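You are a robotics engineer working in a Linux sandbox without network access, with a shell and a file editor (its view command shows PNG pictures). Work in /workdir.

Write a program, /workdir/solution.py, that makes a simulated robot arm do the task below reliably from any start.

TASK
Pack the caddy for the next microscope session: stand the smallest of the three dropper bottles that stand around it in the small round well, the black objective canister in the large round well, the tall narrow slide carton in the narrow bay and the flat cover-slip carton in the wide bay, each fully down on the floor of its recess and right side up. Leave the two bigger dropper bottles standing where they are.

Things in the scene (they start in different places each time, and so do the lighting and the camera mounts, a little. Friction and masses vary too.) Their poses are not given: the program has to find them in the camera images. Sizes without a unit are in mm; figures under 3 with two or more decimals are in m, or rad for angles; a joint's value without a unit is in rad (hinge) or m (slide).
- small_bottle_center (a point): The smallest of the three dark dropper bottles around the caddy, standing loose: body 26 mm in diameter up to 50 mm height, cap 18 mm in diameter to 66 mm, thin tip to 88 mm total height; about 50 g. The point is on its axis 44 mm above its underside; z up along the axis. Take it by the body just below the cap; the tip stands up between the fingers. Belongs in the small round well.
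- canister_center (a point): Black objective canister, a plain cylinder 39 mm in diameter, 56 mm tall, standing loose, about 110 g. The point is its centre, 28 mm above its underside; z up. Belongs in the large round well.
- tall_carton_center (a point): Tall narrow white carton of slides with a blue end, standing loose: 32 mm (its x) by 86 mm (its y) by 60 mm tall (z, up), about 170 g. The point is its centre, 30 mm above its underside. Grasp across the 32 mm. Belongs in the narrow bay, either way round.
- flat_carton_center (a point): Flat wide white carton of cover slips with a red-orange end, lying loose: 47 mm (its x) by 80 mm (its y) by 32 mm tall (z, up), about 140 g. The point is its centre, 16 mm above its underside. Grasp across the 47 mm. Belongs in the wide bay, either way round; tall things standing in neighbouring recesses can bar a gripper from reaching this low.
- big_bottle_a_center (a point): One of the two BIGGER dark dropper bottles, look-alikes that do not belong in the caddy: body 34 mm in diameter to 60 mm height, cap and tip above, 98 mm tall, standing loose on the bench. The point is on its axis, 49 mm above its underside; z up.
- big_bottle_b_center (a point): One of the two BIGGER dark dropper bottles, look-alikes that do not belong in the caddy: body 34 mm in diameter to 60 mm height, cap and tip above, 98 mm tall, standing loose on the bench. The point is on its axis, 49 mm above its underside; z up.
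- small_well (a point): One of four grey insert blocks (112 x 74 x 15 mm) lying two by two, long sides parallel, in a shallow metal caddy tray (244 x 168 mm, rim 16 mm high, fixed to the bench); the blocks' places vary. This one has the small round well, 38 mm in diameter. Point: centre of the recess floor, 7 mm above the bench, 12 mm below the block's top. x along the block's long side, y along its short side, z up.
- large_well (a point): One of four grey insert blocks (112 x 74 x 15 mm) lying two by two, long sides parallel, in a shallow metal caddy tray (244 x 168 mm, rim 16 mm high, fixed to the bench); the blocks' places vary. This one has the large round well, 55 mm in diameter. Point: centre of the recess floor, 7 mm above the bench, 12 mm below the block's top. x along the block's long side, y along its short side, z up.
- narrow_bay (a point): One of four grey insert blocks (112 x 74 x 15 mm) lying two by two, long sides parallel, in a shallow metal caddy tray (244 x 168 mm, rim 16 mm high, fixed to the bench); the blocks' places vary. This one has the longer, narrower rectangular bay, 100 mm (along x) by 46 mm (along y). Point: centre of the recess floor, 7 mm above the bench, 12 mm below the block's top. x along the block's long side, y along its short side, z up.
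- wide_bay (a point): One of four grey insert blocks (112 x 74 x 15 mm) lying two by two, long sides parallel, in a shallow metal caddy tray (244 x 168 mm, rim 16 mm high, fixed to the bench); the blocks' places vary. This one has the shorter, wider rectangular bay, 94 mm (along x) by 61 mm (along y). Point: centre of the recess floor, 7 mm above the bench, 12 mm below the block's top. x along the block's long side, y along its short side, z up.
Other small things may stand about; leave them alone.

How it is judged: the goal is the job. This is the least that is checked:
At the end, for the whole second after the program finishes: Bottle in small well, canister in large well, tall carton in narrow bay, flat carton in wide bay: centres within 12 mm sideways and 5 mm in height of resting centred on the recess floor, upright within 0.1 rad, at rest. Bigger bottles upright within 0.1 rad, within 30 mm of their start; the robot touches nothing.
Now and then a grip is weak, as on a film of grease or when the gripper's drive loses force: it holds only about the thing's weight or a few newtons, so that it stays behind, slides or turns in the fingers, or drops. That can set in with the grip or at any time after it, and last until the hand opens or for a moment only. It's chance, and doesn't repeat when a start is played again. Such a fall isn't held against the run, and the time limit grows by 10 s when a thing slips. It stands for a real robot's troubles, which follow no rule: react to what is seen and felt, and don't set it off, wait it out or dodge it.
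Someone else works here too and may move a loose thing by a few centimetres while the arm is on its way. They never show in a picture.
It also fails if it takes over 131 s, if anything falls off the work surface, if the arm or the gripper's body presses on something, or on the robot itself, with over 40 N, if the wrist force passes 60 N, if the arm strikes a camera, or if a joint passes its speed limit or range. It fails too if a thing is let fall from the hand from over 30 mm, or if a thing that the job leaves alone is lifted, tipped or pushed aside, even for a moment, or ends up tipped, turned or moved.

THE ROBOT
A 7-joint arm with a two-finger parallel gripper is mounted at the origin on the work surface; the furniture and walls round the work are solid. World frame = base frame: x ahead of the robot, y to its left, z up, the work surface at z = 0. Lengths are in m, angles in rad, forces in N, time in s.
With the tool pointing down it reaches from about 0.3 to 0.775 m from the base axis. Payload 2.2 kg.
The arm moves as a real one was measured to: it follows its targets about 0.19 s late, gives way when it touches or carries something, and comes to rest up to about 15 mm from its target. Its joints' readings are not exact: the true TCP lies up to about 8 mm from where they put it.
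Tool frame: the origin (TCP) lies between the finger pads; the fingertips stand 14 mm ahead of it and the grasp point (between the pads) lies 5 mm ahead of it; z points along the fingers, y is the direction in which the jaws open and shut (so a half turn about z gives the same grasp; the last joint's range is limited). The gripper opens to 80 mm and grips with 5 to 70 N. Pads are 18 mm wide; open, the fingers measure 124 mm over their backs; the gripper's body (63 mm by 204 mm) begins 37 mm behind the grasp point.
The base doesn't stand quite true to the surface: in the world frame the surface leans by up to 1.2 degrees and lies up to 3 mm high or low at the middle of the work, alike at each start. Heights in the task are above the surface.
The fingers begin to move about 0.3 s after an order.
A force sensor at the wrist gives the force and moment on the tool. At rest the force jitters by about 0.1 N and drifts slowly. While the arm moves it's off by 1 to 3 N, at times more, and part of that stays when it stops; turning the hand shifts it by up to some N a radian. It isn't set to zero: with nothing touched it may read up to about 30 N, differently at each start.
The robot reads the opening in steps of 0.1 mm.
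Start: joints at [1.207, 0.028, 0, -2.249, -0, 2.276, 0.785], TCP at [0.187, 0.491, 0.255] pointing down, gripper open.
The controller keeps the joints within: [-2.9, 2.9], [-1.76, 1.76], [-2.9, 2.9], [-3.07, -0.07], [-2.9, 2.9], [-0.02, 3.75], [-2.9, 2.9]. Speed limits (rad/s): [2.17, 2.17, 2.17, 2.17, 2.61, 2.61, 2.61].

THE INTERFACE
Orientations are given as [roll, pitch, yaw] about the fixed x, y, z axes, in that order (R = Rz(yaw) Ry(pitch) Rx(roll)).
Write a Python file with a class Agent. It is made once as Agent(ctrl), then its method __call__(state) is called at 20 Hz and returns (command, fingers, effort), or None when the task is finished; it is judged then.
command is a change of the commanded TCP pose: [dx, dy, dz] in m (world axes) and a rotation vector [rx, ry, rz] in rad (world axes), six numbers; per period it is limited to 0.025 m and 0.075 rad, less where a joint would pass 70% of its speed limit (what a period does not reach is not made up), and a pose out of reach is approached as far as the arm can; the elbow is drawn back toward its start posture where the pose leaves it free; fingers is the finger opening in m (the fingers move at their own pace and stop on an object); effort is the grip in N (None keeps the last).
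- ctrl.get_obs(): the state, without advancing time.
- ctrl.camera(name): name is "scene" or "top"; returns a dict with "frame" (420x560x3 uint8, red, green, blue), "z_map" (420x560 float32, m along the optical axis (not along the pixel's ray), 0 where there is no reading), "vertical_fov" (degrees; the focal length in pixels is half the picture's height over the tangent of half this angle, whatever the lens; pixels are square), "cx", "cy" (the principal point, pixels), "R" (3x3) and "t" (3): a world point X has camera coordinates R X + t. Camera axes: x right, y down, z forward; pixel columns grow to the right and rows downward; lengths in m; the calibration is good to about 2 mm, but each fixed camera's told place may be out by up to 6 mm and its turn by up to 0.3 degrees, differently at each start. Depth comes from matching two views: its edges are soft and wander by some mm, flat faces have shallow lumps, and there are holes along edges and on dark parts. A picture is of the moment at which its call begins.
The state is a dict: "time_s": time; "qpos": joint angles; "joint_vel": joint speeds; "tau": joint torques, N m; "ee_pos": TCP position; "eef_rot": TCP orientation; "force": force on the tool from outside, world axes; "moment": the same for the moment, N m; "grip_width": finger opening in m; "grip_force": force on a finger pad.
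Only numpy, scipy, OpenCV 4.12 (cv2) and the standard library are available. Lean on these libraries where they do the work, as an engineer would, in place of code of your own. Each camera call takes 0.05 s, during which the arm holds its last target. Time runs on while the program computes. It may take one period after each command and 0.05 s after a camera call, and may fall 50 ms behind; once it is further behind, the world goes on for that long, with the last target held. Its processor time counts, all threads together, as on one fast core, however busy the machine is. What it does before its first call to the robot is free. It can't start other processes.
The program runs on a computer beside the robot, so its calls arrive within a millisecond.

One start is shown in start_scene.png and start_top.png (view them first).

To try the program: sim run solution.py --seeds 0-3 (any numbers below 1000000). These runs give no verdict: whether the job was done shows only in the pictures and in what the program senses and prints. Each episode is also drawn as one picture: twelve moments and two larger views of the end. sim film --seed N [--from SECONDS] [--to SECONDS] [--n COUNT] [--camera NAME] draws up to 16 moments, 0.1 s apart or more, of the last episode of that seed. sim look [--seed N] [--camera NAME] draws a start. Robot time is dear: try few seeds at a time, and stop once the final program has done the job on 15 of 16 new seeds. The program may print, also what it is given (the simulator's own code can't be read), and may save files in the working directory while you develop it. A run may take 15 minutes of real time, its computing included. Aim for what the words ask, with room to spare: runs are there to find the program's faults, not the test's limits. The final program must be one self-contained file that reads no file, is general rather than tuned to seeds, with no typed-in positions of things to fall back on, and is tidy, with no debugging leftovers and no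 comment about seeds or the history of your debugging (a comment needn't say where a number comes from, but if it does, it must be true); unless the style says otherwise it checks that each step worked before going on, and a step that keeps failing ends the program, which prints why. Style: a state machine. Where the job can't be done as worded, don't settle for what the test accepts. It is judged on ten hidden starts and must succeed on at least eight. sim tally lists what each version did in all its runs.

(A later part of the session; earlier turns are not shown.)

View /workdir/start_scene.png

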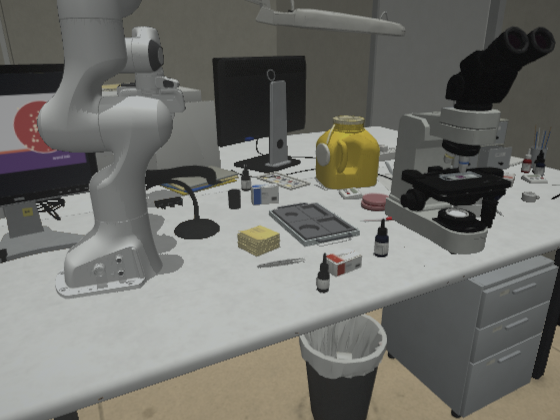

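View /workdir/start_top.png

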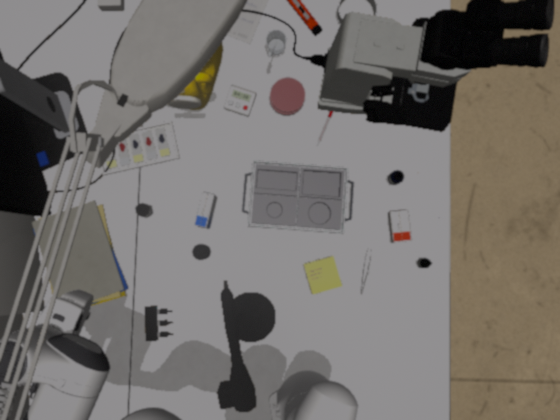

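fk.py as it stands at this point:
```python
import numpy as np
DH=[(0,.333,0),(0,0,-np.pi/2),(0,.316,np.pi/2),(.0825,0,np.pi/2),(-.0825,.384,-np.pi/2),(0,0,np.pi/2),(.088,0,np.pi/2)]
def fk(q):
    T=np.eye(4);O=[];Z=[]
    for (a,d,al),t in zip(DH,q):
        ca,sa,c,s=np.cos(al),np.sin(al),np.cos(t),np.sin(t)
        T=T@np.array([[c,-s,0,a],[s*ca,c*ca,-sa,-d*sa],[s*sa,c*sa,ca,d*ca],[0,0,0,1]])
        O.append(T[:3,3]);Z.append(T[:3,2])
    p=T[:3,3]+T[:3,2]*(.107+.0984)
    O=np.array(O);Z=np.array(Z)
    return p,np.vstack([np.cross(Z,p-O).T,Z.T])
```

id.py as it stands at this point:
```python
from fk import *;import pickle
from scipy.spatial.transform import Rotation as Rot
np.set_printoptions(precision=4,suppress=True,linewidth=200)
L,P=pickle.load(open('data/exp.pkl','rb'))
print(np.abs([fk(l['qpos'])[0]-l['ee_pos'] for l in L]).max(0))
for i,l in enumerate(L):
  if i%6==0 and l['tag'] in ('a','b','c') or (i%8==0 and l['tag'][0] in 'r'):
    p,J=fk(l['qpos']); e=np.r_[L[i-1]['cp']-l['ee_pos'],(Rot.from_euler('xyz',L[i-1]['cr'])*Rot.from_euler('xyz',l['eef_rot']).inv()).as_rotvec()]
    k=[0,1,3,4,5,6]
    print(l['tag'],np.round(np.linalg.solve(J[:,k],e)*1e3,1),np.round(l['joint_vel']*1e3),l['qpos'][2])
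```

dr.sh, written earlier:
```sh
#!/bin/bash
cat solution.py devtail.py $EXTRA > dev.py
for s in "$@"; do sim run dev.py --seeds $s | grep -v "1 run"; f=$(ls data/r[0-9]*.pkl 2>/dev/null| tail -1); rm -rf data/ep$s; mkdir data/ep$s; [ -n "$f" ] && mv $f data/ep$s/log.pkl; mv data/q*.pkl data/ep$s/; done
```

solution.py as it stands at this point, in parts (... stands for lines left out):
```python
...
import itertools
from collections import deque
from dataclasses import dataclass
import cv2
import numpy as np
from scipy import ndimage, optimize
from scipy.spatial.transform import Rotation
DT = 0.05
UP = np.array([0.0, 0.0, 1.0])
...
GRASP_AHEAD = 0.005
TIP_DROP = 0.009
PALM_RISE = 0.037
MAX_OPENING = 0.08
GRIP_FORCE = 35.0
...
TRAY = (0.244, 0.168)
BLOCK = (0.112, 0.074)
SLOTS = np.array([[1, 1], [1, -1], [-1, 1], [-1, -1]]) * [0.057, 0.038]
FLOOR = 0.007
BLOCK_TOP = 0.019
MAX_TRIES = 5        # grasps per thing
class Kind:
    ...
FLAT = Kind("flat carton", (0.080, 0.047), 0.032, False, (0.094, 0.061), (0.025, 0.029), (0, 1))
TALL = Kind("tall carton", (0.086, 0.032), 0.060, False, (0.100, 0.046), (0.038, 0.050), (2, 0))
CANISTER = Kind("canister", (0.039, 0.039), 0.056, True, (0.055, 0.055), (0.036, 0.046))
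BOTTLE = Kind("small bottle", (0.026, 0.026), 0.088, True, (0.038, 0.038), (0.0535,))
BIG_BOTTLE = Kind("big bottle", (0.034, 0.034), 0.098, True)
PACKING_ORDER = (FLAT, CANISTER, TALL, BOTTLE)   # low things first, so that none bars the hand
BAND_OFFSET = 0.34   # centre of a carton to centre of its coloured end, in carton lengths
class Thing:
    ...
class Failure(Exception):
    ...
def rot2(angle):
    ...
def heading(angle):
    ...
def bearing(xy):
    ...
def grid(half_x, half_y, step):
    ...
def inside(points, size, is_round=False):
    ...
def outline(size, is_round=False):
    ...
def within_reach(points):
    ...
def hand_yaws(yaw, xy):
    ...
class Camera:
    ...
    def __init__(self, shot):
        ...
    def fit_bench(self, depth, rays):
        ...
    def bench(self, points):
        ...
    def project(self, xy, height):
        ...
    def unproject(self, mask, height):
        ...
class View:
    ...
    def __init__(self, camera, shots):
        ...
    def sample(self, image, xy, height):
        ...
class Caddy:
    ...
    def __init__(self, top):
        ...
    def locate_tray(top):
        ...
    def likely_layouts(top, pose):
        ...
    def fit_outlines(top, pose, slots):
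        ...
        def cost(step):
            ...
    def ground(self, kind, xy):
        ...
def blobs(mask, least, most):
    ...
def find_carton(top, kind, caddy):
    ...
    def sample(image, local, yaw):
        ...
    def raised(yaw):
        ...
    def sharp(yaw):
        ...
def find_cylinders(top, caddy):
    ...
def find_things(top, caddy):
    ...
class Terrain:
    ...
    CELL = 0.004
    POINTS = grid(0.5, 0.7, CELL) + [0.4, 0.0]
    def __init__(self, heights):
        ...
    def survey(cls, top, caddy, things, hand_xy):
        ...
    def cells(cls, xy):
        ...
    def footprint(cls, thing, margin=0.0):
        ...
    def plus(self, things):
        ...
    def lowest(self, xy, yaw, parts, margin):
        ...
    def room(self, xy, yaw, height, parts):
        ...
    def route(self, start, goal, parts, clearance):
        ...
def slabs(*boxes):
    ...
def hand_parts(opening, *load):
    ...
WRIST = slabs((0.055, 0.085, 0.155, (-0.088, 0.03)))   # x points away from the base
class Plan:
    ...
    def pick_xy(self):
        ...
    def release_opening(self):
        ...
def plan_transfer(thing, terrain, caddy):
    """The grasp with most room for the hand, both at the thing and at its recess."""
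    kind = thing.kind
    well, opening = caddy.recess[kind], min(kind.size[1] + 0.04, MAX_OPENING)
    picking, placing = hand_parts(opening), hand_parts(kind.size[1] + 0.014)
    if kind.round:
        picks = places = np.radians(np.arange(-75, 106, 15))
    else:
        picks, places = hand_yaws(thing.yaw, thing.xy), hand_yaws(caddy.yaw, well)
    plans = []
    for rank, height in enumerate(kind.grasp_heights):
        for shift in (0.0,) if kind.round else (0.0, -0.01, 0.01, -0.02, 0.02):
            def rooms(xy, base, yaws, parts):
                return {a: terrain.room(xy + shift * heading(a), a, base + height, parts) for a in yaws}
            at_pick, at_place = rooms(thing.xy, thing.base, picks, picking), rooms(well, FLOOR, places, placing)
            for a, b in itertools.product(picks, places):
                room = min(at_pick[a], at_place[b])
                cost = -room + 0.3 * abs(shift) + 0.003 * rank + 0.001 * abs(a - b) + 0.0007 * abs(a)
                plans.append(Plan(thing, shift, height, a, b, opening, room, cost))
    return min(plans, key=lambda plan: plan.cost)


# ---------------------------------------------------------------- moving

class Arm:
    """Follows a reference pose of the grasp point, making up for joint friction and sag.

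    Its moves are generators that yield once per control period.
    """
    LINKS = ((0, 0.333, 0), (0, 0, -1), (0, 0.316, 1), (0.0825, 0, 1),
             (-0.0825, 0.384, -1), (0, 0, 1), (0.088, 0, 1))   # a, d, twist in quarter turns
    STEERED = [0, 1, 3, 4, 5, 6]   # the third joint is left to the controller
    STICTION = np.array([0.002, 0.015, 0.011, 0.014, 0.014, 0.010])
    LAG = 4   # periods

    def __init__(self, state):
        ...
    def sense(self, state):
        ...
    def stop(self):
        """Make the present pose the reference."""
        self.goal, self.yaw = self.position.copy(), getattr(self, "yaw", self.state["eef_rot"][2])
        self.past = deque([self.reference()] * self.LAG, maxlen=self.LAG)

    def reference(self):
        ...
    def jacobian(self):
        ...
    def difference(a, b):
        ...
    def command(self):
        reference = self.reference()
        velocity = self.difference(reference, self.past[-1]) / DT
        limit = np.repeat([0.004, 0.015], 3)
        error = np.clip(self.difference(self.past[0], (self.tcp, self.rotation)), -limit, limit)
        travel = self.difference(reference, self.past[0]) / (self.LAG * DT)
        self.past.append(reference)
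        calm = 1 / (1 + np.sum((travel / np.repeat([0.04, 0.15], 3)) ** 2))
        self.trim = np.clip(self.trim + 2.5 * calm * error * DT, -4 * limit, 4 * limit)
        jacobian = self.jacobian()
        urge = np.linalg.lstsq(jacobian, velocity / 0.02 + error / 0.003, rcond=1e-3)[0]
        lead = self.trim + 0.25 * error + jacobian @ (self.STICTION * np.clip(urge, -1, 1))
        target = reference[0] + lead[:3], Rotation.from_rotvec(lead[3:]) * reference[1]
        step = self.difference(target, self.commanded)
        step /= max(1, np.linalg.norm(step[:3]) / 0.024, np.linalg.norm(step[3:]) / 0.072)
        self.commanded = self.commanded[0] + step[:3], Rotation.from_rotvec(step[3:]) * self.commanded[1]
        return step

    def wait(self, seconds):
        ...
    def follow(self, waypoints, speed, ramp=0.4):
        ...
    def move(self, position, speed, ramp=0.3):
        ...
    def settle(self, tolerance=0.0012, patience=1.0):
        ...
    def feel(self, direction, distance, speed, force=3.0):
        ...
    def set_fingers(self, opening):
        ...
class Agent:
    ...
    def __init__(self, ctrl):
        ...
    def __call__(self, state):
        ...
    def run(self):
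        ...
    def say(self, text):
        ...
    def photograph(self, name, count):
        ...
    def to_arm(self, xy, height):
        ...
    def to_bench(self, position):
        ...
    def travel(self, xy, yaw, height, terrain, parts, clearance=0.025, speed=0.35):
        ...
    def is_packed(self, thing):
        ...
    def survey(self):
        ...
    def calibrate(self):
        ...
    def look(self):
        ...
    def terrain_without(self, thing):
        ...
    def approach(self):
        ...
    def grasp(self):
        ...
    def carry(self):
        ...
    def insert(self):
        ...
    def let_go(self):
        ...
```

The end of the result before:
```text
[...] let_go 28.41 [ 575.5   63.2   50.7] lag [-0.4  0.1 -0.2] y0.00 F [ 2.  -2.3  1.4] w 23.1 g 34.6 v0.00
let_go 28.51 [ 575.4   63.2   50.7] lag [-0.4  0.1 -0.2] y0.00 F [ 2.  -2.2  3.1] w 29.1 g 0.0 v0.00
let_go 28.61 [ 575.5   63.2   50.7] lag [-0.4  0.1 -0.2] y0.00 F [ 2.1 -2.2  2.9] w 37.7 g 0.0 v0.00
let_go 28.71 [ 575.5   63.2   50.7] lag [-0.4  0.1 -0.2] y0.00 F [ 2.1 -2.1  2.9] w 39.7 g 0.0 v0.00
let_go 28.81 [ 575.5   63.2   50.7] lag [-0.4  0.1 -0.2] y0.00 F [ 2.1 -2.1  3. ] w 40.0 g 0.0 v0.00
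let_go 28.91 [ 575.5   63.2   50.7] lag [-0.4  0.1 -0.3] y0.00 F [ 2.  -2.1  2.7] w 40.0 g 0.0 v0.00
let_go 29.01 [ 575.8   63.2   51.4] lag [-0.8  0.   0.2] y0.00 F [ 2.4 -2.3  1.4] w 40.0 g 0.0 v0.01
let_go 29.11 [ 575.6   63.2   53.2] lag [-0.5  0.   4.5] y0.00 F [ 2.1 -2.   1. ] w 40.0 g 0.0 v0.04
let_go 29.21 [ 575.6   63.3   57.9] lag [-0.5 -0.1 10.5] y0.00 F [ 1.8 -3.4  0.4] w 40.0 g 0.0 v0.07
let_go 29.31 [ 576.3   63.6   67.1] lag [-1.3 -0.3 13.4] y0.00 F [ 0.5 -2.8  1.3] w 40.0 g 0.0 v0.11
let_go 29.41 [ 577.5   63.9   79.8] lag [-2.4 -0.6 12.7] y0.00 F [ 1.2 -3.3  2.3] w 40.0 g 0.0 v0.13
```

```bash
cd /workdir; cat fk.py h.py > e3.py; cat >> e3.py <<'E'
class Agent(Base):
    def run(s):
        s.tag='a'; yield from s.move([.42,.2,.2],0,2.5)
        rng=np.random.default_rng(0)
        for c,y in (([.58,0.03,.12],0),([.36,-.2,.14],.8)):
            s.tag='m'; yield from s.move(c,y,2); yield from s.wait(2)
            s.tag='x'
            for i in range(14):
                yield from s.move(c+rng.uniform(-1,1,3)*.025,y+rng.uniform(-.1,.1),rng.choice([.4,.8,1.5])); yield from s.wait(.2)
E
sim run e3.py --seeds 2
cat > id.py <<'E'
from fk import *;import pickle
from scipy.spatial.transform import Rotation as Rot
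np.set_printoptions(precision=2,suppress=True,linewidth=200)
L,P=pickle.load(open('data/exp.pkl','rb'))
k=[0,1,3,4,5,6]
E=[];V=[];J_=[];T=[];Q=[];EX=[]
for i,l in enumerate(L):
    p,J=fk(l['qpos']); j=max(i-1,0);e=np.r_[L[j]['cp']-l['ee_pos'],(Rot.from_euler('xyz',L[j]['cr'])*Rot.from_euler('xyz',l['eef_rot']).inv()).as_rotvec()]
    E.append(np.linalg.solve(J[:,k],e));V.append(l['joint_vel']);J_.append(J);T.append(l['tau']);Q.append(l['qpos']);EX.append(e)
E,V,J_,T,Q,EX=map(np.array,(E,V,J_,T,Q,EX))
A=np.gradient(V,.05,axis=0)
x=np.array([l['tag']=='x' for l in L]); half=np.arange(len(L))<np.where(x)[0][0]+np.argmin(x[np.where(x)[0][0]:])
for m0 in (x&half,x&~half):
  for a,j in enumerate(k):
    m=m0&(abs(V[:,j])>.012)
    if m.sum()<15: print(j,m.sum());continue
    X=np.c_[np.tanh(V[:,k]/.006),V[:,j],A[:,j],np.ones(len(V))]
    w=np.linalg.lstsq(X[m],E[m,a])[0]; print(j+1,m.sum(),w*1e3,np.std(X[m]@w-E[m,a])*1e3)
  print()
Kq=np.diag([40,30,50,25,35,25,10.]);Kx=np.diag([750,750,750,15,15,15.])
S=np.array([Kq[:,k]@E[i]+J_[i].T@Kx@EX[i] for i in range(len(E))])
for m0 in (x&half,x&~half):
  for j in k:
    m=m0&(abs(V[:,j])>.012)
    if m.sum()<15: continue
    X=np.c_[np.sign(V[:,j]),V[:,[1,3,5] if j in(1,3,5) else [0,4,6]],A[:,j],np.ones(len(V))]
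    w=np.linalg.lstsq(X[m],S[m,j])[0]; print(j+1,w,np.std(X[m]@w-S[m,j]))
E
python3 id.py
```

```text
seed 2: ran (46.4 s)
  peaks (forces smoothed over 0.04 s; joint_speed as a share of its limit): {'wrist_N': 1.46, 'joint_speed': 0.51}
seed 2 drawn, picture: /workdir/pics/film_22_2.png
1 run
1 110 [  3.92   0.36   1.09  -5.87   2.26  -0.61 115.86  22.42  -0.14] 3.6361826027637347
2 107 [  0.69  13.87   8.46   1.54  -0.35  -2.   168.06  25.9   -7.37] 5.118863807439285
4 188 [ -1.43  11.16  14.46  -1.03  -6.42   2.46 171.43  20.17 -11.85] 5.432425438230208
5 47 [ 0.95  1.31 -2.53 13.51 -1.66 -3.18 41.41  3.12  5.69] 0.5734107797489055
6 135 [ -0.86   1.49  -7.38   0.56  23.23   1.3  109.87  11.58  -0.96] 2.6352715951293546
7 135 [  1.85  -2.1   -0.01   0.4   -0.15  18.38 169.49  12.3    2.49] 2.308417116646988

1 137 [  3.76   2.08  -0.41   3.26   3.09   4.7  183.55  34.98  -1.92] 3.2949019769475276
2 164 [  0.9   16.95   6.81   7.4    1.57   0.77 158.84  25.37 -10.89] 3.433519985235857
4 159 [ -0.81  10.1    9.65  -4.68  -4.47   1.19 183.56  19.86  -7.62] 4.298640932804924
4 0
6 79 [  1.34   5.62  -7.41   5.85  22.3   -0.91 122.51  10.82  -5.89] 2.9184809310327657
7 177 [  1.89   1.02  -0.21   3.45  -1.28  16.89 176.59  11.46   2.82] 2.172428278460273

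1 [  0.89  49.51 -59.82  -6.85   6.89   0.21] 1.0808730937853972
2 [  2.44  54.1  -50.58 -40.04   5.22  -0.73] 1.0215001068994534
4 [  2.02 -28.88  40.28  15.63   3.88  -0.76] 0.9757980821742607
5 [ 0.16  0.59  7.24  2.93 -0.15 -0.16] 0.06192351408057778
6 [ 0.79  0.18  8.13  0.89 -0.46 -0.23] 0.196875482834057
7 [ 0.43 -1.6   3.83  4.26  0.27 -0.02] 0.07199522949446388
1 [  0.58  49.09 -58.04   0.73   5.77  -0.38] 0.8152805497692374
2 [  1.43  39.41 -37.81 -21.77   2.96  -0.46] 0.7136891296634049
4 [  1.77 -22.07  39.61  11.53   4.11  -0.57] 0.6090538209862006
6 [ 1.16 -7.85 15.45  6.95 -0.21 -0.46] 0.27180250603222594
7 [ 0.35 -4.03  8.2   4.41  0.24 -0.01] 0.08010210303073365
```

```bash
cd /workdir; cat >> id.py <<'E'
print('----')
from scipy.optimize import least_squares
np.set_printoptions(precision=1)
for m0 in (x&half,x&~half):
    J=J_[m0][0]; print((np.linalg.inv(Kq+J.T@Kx@J)*1e3)[np.ix_(k,k)])
# backlash-style fit on planar joints: stuck joints keep unknown friction, so use samples where all three move
P=[1,3,5];Pi=[1,2,4]
for m0 in (x&half,x&~half):
  m=m0&(abs(V[:,P])>.006).all(1); print(m.sum())
  for a,j in zip(Pi,P):
    X=np.c_[np.sign(V[:,P]),V[:,P],A[:,P],np.ones(len(V))]
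    w=np.linalg.lstsq(X[m],E[m,a])[0]; print(j+1,w*1e3,np.std(X[m]@w-E[m,a])*1e3)
print('tau')
for m0 in (x&half,x&~half):
  for j in range(7):
    m=m0&(abs(V[:,j])>.01)
    if m.sum()<15: continue
    X=np.c_[np.sign(V[:,j]),V[:,j],A[:,[1,3,5] if j in P else [0,2,6]],Q[:,P],np.ones(len(V))]
    w=np.linalg.lstsq(X[m],T[m,j])[0]; print(j+1,np.round(w[:2],2).tolist(),np.std(X[m]@w-T[m,j]))
E
python3 id.py | sed -n '/----/,$p'
```

```text
----
[[ 12.6   0.3  -0.3   0.2   0.4   1.9]
 [  0.3   8.2   7.    0.2  -1.2   0.1]
 [ -0.3   7.   12.7  -0.  -10.7   0.2]
 [  0.2   0.2  -0.   22.5   0.1 -11.6]
 [  0.4  -1.2 -10.7   0.1  27.    0.1]
 [  1.9   0.1   0.2 -11.6   0.1  47.3]]
[[ 13.1   0.1   0.1   0.    0.1   2.1]
 [  0.1  11.6   6.9   0.2   0.5   0.1]
 [  0.1   6.9  10.9   0.1  -9.8   0. ]
 [  0.    0.2   0.1  23.1   0.  -12.3]
 [  0.1   0.5  -9.8   0.   28.1   0. ]
 [  2.1   0.1   0.  -12.3   0.   48.8]]
58
2 [ 14.7   7.6   2.4 112.9  52.6   8.6  17.    6.    5.4  -8.5] 1.4598140077780926
4 [  9.8  13.1  -6.5   2.2 199.5  34.7   3.3  19.3   3.9  -9.1] 1.5447030927368801
6 [  4.   -5.5  24.8   9.7 -53.9  62.1   8.3  -8.9   3.4  -0.3] 2.026629715299911
60
2 [ 18.6   2.7   3.8 115.   73.   22.7  19.9   2.3   3.4 -11.5] 2.557049511904689
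4 [  6.6   9.8  -5.8   9.  192.6  38.1   1.9  17.5   3.3  -7.4] 1.0475672478345202
6 [  8.1  -8.4  25.3  -9.9 -20.4  79.3  10.6 -11.8   2.   -5.7] 2.749249361183639
tau
1 [0.71, 0.34] 0.04881354351182614
2 [1.12, 0.08] 0.06038762718279863
3 [0.77, -11.82] 0.31459248567671433
4 [0.76, 0.29] 0.03980115196584399
5 [-0.95, -0.42] 0.02955432789736242
6 [0.83, -0.15] 0.034292064036708134
7 [0.35, 0.07] 0.03224259097281698
1 [0.74, 0.51] 0.035812853315879745
2 [0.98, 0.03] 0.05080025669656791
3 [0.62, 0.02] 0.04314970255976317
4 [0.73, 0.08] 0.04654101713567584
6 [0.78, -0.02] 0.033507231714943304
7 [0.35, -0.0] 0.03163959921812014
```

```bash
cd /workdir; python3 - <<'E'
s=open('solution.py').read()
s=s.replace('''    STICTION = np.array([0.002, 0.015, 0.011, 0.014, 0.014, 0.010])
''','''    # How far each joint (row) trails its target for the friction of each moving joint (column):
    # somewhat less than measured, since too much makes the arm hunt.
    FRICTION = 0.0008 * np.array([[3.8, 0, 0, 0, 0, 0], [0, 16, 6, 0, 2.5, 0], [0, 8.5, 11.5, 0, -6, 0],
                                  [0, 0, 0, 13.5, 0, 0], [0, 5, -7, 0, 25, 0], [0, 0, 0, 0, 0, 17.5]])
''')
a=s.index("        limit = np.repeat([0.004"); b=s.index("        target = reference[0]")
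s=s[:a]+'''        travel = self.difference(reference, self.past[0]) / (self.LAG * DT)
        limit = np.repeat([0.004, 0.015], 3)
        error = np.clip(self.difference(self.past[0], (self.tcp, self.rotation)), -limit, limit)
        self.past.append(reference)
        calm = 1 / (1 + np.sum((travel / np.repeat([0.03, 0.15], 3)) ** 2))
        correction = self.GAIN * calm * error * DT
        self.trim = np.clip(self.trim + correction, -4 * limit, 4 * limit)
        # Friction acts as backlash, which is taken up in the direction that each joint last had to go.
        jacobian = self.jacobian()
        turn = np.linalg.lstsq(jacobian, advance + correction, rcond=1e-3)[0]
        self.slack = np.clip(self.slack + turn / 0.0015, -1, 1)
        lead = self.trim + jacobian @ self.FRICTION @ self.slack
'''+s[b:]
s=s.replace("        velocity = self.difference(reference, self.past[-1]) / DT\n","        advance = self.difference(reference, self.past[-1])\n")
s=s.replace("    LAG = 4   # periods\n","    LAG = 4      # periods\n    GAIN = 2.0   # of the integrator, per second\n")
s=s.replace('''        self.past = deque([self.reference()] * self.LAG, maxlen=self.LAG)
''','''        self.past = deque([self.reference()] * self.LAG, maxlen=self.LAG)
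        self.slack = np.zeros(6)
''')
open('solution.py','w').write(s)
E
cat > x2.py <<'E'
def survey(s):
    a=s.arm; s.plane=np.zeros(3)
    yield from a.follow([[.42,.2,.2,0]],.3)
    for c,y in (([.58,0.03,.13],1.4),([.35,-.25,.15],0),([.47,.06,.12],-1.5)):
        c=np.array(c)
        for nm,p,sp in (('go',c,.2),('dn',c-[0,0,.05],.06),('nud',c+[.005,0,-.05],.05),('sl',c+[.005,0,-.065],.02),('up',c,.1)):
            n=len(s.log)
            yield from a.follow([[*p,y]],sp); o=[np.abs([l['lag'] for l in s.log[n:]]).max(0)*1e3]
            for j in range(4):
                yield from a.wait(.25); o.append((a.position-p)*1e3)
            print(nm,*[np.round(x,1) for x in o],np.round(a.difference(a.reference(),(a.tcp,a.rotation))[3:]*1e3))
_A.survey=survey;SNAP=()
E
EXTRA=x2.py ./dr.sh 3
```

```text
seed 3: ran (37.05 s)
  peaks (forces smoothed over 0.04 s; joint_speed as a share of its limit): {'wrist_N': 1.54, 'joint_speed': 0.59}
  printed:
    go [13.2 13.4  7.4] [ 1.3 -1.3 -3.6] [ 2.5  5.  -0.3] [3.1 1.3 2.7] [ 1.2 -1.4  1.1] [-4. -0. -1.]
    dn [3.9 3.3 3.8] [-1.5  0.2 -2.8] [ 1.6 -1.5 -0.6] [ 3. -1.  2.] [2.4 1.7 2.2] [-3.  6. -1.]
    nud [4.3 2.  2.2] [-1.4 -0.4 -1.3] [-0.2  1.6 -0.5] [ 0.3  1.1 -0.1] [ 0.4 -1.2 -0.1] [ 1. -0.  2.]
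    sl [1.4 2.1 1.6] [-0.  -0.6 -0.8] [ 0.8 -0.4 -0.2] [ 1.   1.1 -0.1] [1.8 1.2 1.8] [ 1.  5. -3.]
    up [5.6 1.6 9.9] [-0.3 -1.4  2.7] [-2.9 -0.2 -1.4] [-3.   0.8 -3.8] [-0.2  0.9 -1.6] [-0. -0.  0.]
    go [18.8 11.2  2.9] [-0.7 -2.2  0.2] [ 1.9  2.8 -0.1] [ 0.8  1.2 -0.1] [-0.7 -0.9  0.1] [ 1. -1.  9.]
    dn [1.4 1.7 8.1] [ 0.4 -0.3 -0.8] [ 1.1 -1.1 -0.7] [ 1.3 -0.6 -0.8] [ 0.3 -0.  -1.2] [-1. -0.  1.]
    nud [2.  0.3 1.2] [0.8 0.3 1. ] [0.2 0.1 0.1] [-0.2 -0.4 -0.1] [ 0.2  0.2 -0.1] [-4.  2.  3.]
    sl [0.5 0.9 2.9] [-0.1  0.2 -1.1] [ 0.2  0.1 -1. ] [ 0.  -0.3 -0.9] [-0.3 -1.2 -0.4] [ 1. -0.  6.]
    up [ 3.4  2.3 12.7] [-1.  -0.1  2. ] [-1.3  0.8  1.2] [-0.5  1.2  0.5] [-0.1  0.   0.2] [-0. -1.  0.]
    go [ 9.  18.   3.9] [-1.2  2.4 -1.4] [ 0.5 -4.1 -1.6] [ 0.1 -0.2 -1.4] [ 0.4  2.1 -0.1] [ 2.  0. -3.]
    dn [2.  2.9 7.4] [-0.5 -0.1 -1.9] [ 0.3  1.2 -1.4] [ 1.1  0.5 -0.3] [ 1.  -0.6  0.4] [2. 2. 2.]
    nud [2.1 0.9 0.5] [ 0.3 -0.3 -0.1] [ 0.3  0.6 -0.4] [ 0.3  0.3 -0.4] [ 0.4 -0.6 -0.5] [0. 0. 0.]
    sl [1.3 1.4 3.1] [-0.1 -1.  -1.1] [ 0.3  0.5 -0.8] [ 0.2  2.1 -0.7] [1.1 0.4 0.4] [ 0.  2. -1.]
    up [ 5.   1.2 12.2] [-0.5 -0.2  2.1] [-2.  -0.1  0.8] [-1.8 -0.  -0.5] [-0.6  0.2 -0.4] [-0. -2. -0.]
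seed 3 drawn, picture: /workdir/pics/film_23_3.png
mv: cannot stat 'data/q*.pkl': No such file or directory
```

```bash
cd /workdir; cat > asim.py <<'E'
import numpy as np, itertools, importlib, sys
from scipy.spatial.transform import Rotation as Rot
from fk import fk
import solution as S
k=[0,1,3,4,5,6]; P=[1,2,4]
def model(far):
    C=np.diag([3.85,0,0,13.5,0,17.5]);D=np.diag([116 if far else 183,0,0,45,0,172.]);M=np.diag([22.4 if far else 35,0,0,3.1,0,12.])
    ix=np.ix_(P,P)
    C[ix]=[[14.7,7.6,2.4],[9.8,13.1,-6.5],[4,-5.5,24.8]] if far else [[18.6,4,3.8],[6.6,9.8,-5.8],[8.1,-8.4,25.3]]
    D[ix]=[[113,53,9],[2,199,35],[10,-54,62]] if far else [[115,73,23],[9,193,38],[-10,-20,79]]
    M[ix]=[[17,6,2],[3.3,19.3,2],[8.3,-8.9,3.4]] if far else [[20,2.3,2],[2,17.5,2],[10.6,-11.8,3]]
    return C/1e3,D/1e3,M/1e3
def run(far,cfg,verbose=False):
    for a,b in cfg.items(): setattr(S.Arm,a,b)
    C,D,M=model(far); Ci=np.linalg.inv(C); Mt=Ci@M; W=np.linalg.inv(Mt)
    q0=np.array([0,.45,0,-2.0,0,2.45,.785]) if far else np.array([-.6,.15,0,-2.55,0,2.7,.185])
    p0,J=fk(q0); J=J[:,k]; Ji=np.linalg.inv(J); R0=Rot.from_euler('xyz',[np.pi,0,0])
    q=np.zeros(6);v=np.zeros(6);qc=np.zeros(6);bias=np.array([0,-.003,-.003,.003,0,0]);old=qc.copy()
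    def st():
        x=J@q; vv=np.zeros(7); vv[k]=v
        return dict(ee_pos=p0+x[:3],eef_rot=(Rot.from_rotvec(x[3:])*R0).as_euler('xyz'),qpos=q0,joint_vel=vv,force=np.zeros(3),grip_width=0)
    a=S.Arm(st()); c=a.goal.copy(); out=[]
    def script():
        yield from a.wait(2)
        for d,sp in (([-.03,.15,.03],.2),([-.03,.15,-.02],.06),([-.025,.15,-.02],.05),([-.025,.15,-.035],.02),([-.025,.15,.03],.1),([.05,.1,0],.15),([.05,.1,-.02],.025)):
            yield from a.move(c+d,sp,cfg.get('RAMP',.4)); o=[]
            for j in range(16):
                yield; o.append(np.linalg.norm(a.position-a.goal)*1e3)
            out.append(o[4:])
    h=.002
    for _ in script():
        qc=qc+Ji@a.command()
        for i in range(25):
            u=old+(qc-old)*min(1,max(0,(i-10)/15))
            free=v+h*W@(Ci@(u-q-bias-D@v)); f=np.zeros(6)
            for it in range(6):
                for j in range(6):
                    vj=free[j]+h*W[j]@f
                    f[j]=np.clip(f[j]-vj/(h*W[j,j]),-1,1)
            v=free+h*W@f; q=q+h*v
        old=qc.copy(); a.sense(st())
    out=np.array(out)
    if verbose: print(np.round(out[:,::3],1))
    return np.sqrt((out**2).mean()),out.max()
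if __name__=='__main__':
    print(run(1,{},1),run(0,{},1))
E
python3 - <<'E'
s=open('/workdir/solution.py').read()
s=s.replace("        lead = self.trim + jacobian @ self.FRICTION @ self.slack\n","""        speed = jacobian @ np.asarray(self.state["joint_vel"])[self.STEERED]
        lead = self.trim + jacobian @ self.FRICTION @ self.slack + self.DAMPING * (lagged - speed)
""").replace("        self.past.append(reference)\n","        lagged = self.difference(self.past[1], self.past[0]) / DT\n        self.past.append(reference)\n").replace("    GAIN = 2.0","    DAMPING = 0.0\n    EPS=0.0015\n    GAIN = 2.0").replace("turn / 0.0015","turn / self.EPS")
open('/workdir/solution.py','w').write(s)
E
time python3 asim.py
cat > tune.py <<'E'
from asim import *; from multiprocessing import Pool
F=S.Arm.FRICTION/.8
def f(c):
    cfg=dict(GAIN=c[0],DAMPING=c[1],FRICTION=F*c[2],EPS=c[3],RAMP=c[4]); return c,np.round([run(1,cfg),run(0,cfg)],2).ravel()
R=Pool(4).map(f,list(itertools.product((.8,1.5,2.5),(0,.08,.16),(.8,1.),(.0015,.005),(.4,.7))))
for c,r in sorted(R,key=lambda x:x[1][0]+x[1][2])[:30]: print(c,r)
E
OMP_NUM_THREADS=1 python3 tune.py
```

```text
[[7.4 2.3 4.8 5. ]
 [2.3 2.3 2.3 2.3]
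 [2.5 1.3 0.4 0.2]
 [0.7 0.7 0.7 0.7]
 [3.8 0.4 2.8 2.6]
 [4.1 2.8 4.7 5.3]
 [1.5 1.3 0.9 0.8]]
[[8.5 6.  2.1 3. ]
 [1.  1.2 0.9 0.8]
 [2.3 2.3 2.2 1.9]
 [0.9 0.8 0.8 0.7]
 [2.5 1.8 1.7 1. ]
 [4.3 3.9 3.5 2.5]
 [0.6 0.7 0.7 0.7]]
(np.float64(2.8115079607175493), np.float64(7.371754053852316)) (np.float64(2.5899285602600495), np.float64(8.526633463601158))
(2.5, 0.16, 0.8, 0.0015, 0.7) [1.51 3.1  1.17 3.18]
(2.5, 0.16, 0.8, 0.005, 0.7) [1.36 3.72 1.33 3.41]
(2.5, 0.08, 0.8, 0.005, 0.7) [1.58 4.27 1.47 4.28]
(2.5, 0.08, 0.8, 0.0015, 0.7) [1.66 2.89 1.46 3.88]
(2.5, 0.16, 1.0, 0.0015, 0.7) [1.8  2.86 1.36 3.22]
(1.5, 0.08, 0.8, 0.0015, 0.7) [1.79 4.27 1.45 4.43]
(1.5, 0.16, 0.8, 0.0015, 0.7) [1.88 4.35 1.43 3.79]
(2.5, 0.16, 0.8, 0.0015, 0.4) [1.81 5.07 1.68 4.51]
(1.5, 0.16, 0.8, 0.005, 0.7) [1.88 4.84 1.63 3.9 ]
(2.5, 0.16, 1.0, 0.005, 0.7) [2.01 4.08 1.55 3.67]
(1.5, 0.08, 1.0, 0.0015, 0.7) [1.92 4.04 1.7  4.5 ]
(2.5, 0.16, 0.8, 0.005, 0.4) [2.12 5.64 1.6  4.56]
(1.5, 0.16, 1.0, 0.0015, 0.7) [2.12 3.91 1.61 3.82]
(1.5, 0.08, 0.8, 0.005, 0.7) [2.02 4.88 1.73 4.74]
(2.5, 0.08, 1.0, 0.005, 0.7) [1.96 4.31 1.79 4.56]
(2.5, 0.16, 1.0, 0.0015, 0.4) [2.12 4.78 1.65 4.62]
(2.5, 0.08, 0.8, 0.0015, 0.4) [1.99 5.75 1.89 5.62]
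(2.5, 0.08, 1.0, 0.0015, 0.7) [2.02 4.26 1.88 4.38]
(1.5, 0.16, 0.8, 0.0015, 0.4) [2.31 5.94 1.78 4.83]
(1.5, 0.08, 0.8, 0.0015, 0.4) [2.28 6.72 1.88 5.84]
(2.5, 0.08, 0.8, 0.005, 0.4) [2.22 6.47 1.95 5.77]
(0.8, 0.16, 0.8, 0.0015, 0.7) [2.38 5.37 1.88 4.26]
(1.5, 0, 0.8, 0.0015, 0.7) [2.21 3.96 2.05 6.04]
(0.8, 0.08, 0.8, 0.0015, 0.7) [2.42 5.45 1.87 4.95]
(2.5, 0.16, 1.0, 0.005, 0.4) [2.46 5.45 1.87 4.72]
(2.5, 0.08, 1.0, 0.0015, 0.4) [2.35 5.67 2.13 5.93]
(1.5, 0.16, 1.0, 0.0015, 0.4) [2.63 5.87 1.86 4.9 ]
(1.5, 0, 0.8, 0.005, 0.7) [2.12 4.79 2.38 6.59]
(2.5, 0, 0.8, 0.005, 0.7) [2.12 4.18 2.39 6.03]
(1.5, 0.08, 1.0, 0.0015, 0.4) [2.41 6.83 2.11 6.16]

real	0m11.232s
user	0m11.631s
sys	0m0.173s
```

```bash
cd /workdir; sed -i 's/+ self.DAMPING \* (lagged - speed)/+ self.DAMPING * (lagged - speed) + self.KP*error + self.KA*(advance-self.difference(self.past[-2],self.past[-3]))\/DT**2/; s/    EPS=0.0015/    EPS=0.0015;KP=0;KA=0/' solution.py
cat > tune.py <<'E'
from asim import *; from multiprocessing import Pool
F=S.Arm.FRICTION/.8
def f(c):
    cfg=dict(GAIN=c[0],DAMPING=c[1],KP=c[2],KA=c[3],FRICTION=F*c[4],EPS=.0025,RAMP=.5); return c,np.round([run(1,cfg),run(0,cfg)],2).ravel()
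R=Pool(4).map(f,list(itertools.product((2.5,4),(.1,.16,.24),(0,.4),(0,.008),(.7,.85))))
for c,r in sorted(R,key=lambda x:x[1][0]+x[1][2])[:24]: print(c,r)
E
OMP_NUM_THREADS=1 python3 tune.py
```

```text
(4, 0.16, 0.4, 0.008, 0.85) [0.81 1.72 1.12 2.68]
(4, 0.24, 0.4, 0, 0.85) [1.06 1.69 0.91 2.66]
(4, 0.24, 0.4, 0.008, 0.85) [0.87 1.92 1.12 2.36]
(4, 0.24, 0.4, 0.008, 0.7) [0.94 2.25 1.11 2.21]
(4, 0.16, 0.4, 0, 0.7) [1.14 2.02 1.01 3.06]
(4, 0.16, 0.4, 0.008, 0.7) [1.   2.16 1.15 2.44]
(4, 0.24, 0.4, 0, 0.7) [1.1  2.08 1.08 2.56]
(2.5, 0.16, 0.4, 0, 0.7) [1.15 2.93 1.09 3.39]
(2.5, 0.16, 0.4, 0.008, 0.85) [1.   2.53 1.3  2.96]
(2.5, 0.24, 0.4, 0, 0.7) [1.17 3.02 1.14 3.  ]
(4, 0.16, 0.4, 0, 0.85) [1.22 2.25 1.09 3.22]
(4, 0.1, 0.4, 0.008, 0.7) [1.05 2.03 1.29 3.21]
(2.5, 0.24, 0.4, 0, 0.85) [1.22 2.6  1.13 3.06]
(2.5, 0.1, 0.4, 0.008, 0.7) [1.15 2.97 1.22 3.34]
(2.5, 0.24, 0.4, 0.008, 0.85) [1.16 2.52 1.24 2.84]
(2.5, 0.1, 0.4, 0.008, 0.85) [1.07 2.52 1.36 3.62]
(2.5, 0.16, 0.4, 0.008, 0.7) [1.22 3.01 1.23 2.79]
(2.5, 0.24, 0.4, 0.008, 0.7) [1.2  2.95 1.27 2.81]
(2.5, 0.1, 0.4, 0, 0.7) [1.32 2.98 1.17 4.12]
(2.5, 0.16, 0.4, 0, 0.85) [1.29 2.56 1.24 3.58]
(4, 0.1, 0.4, 0.008, 0.85) [1.29 2.82 1.4  3.49]
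(4, 0.16, 0, 0.008, 0.85) [1.41 3.68 1.37 3.12]
(4, 0.1, 0.4, 0, 0.7) [1.37 3.05 1.43 3.86]
(4, 0.24, 0, 0.008, 0.85) [1.5  4.69 1.31 3.16]
```

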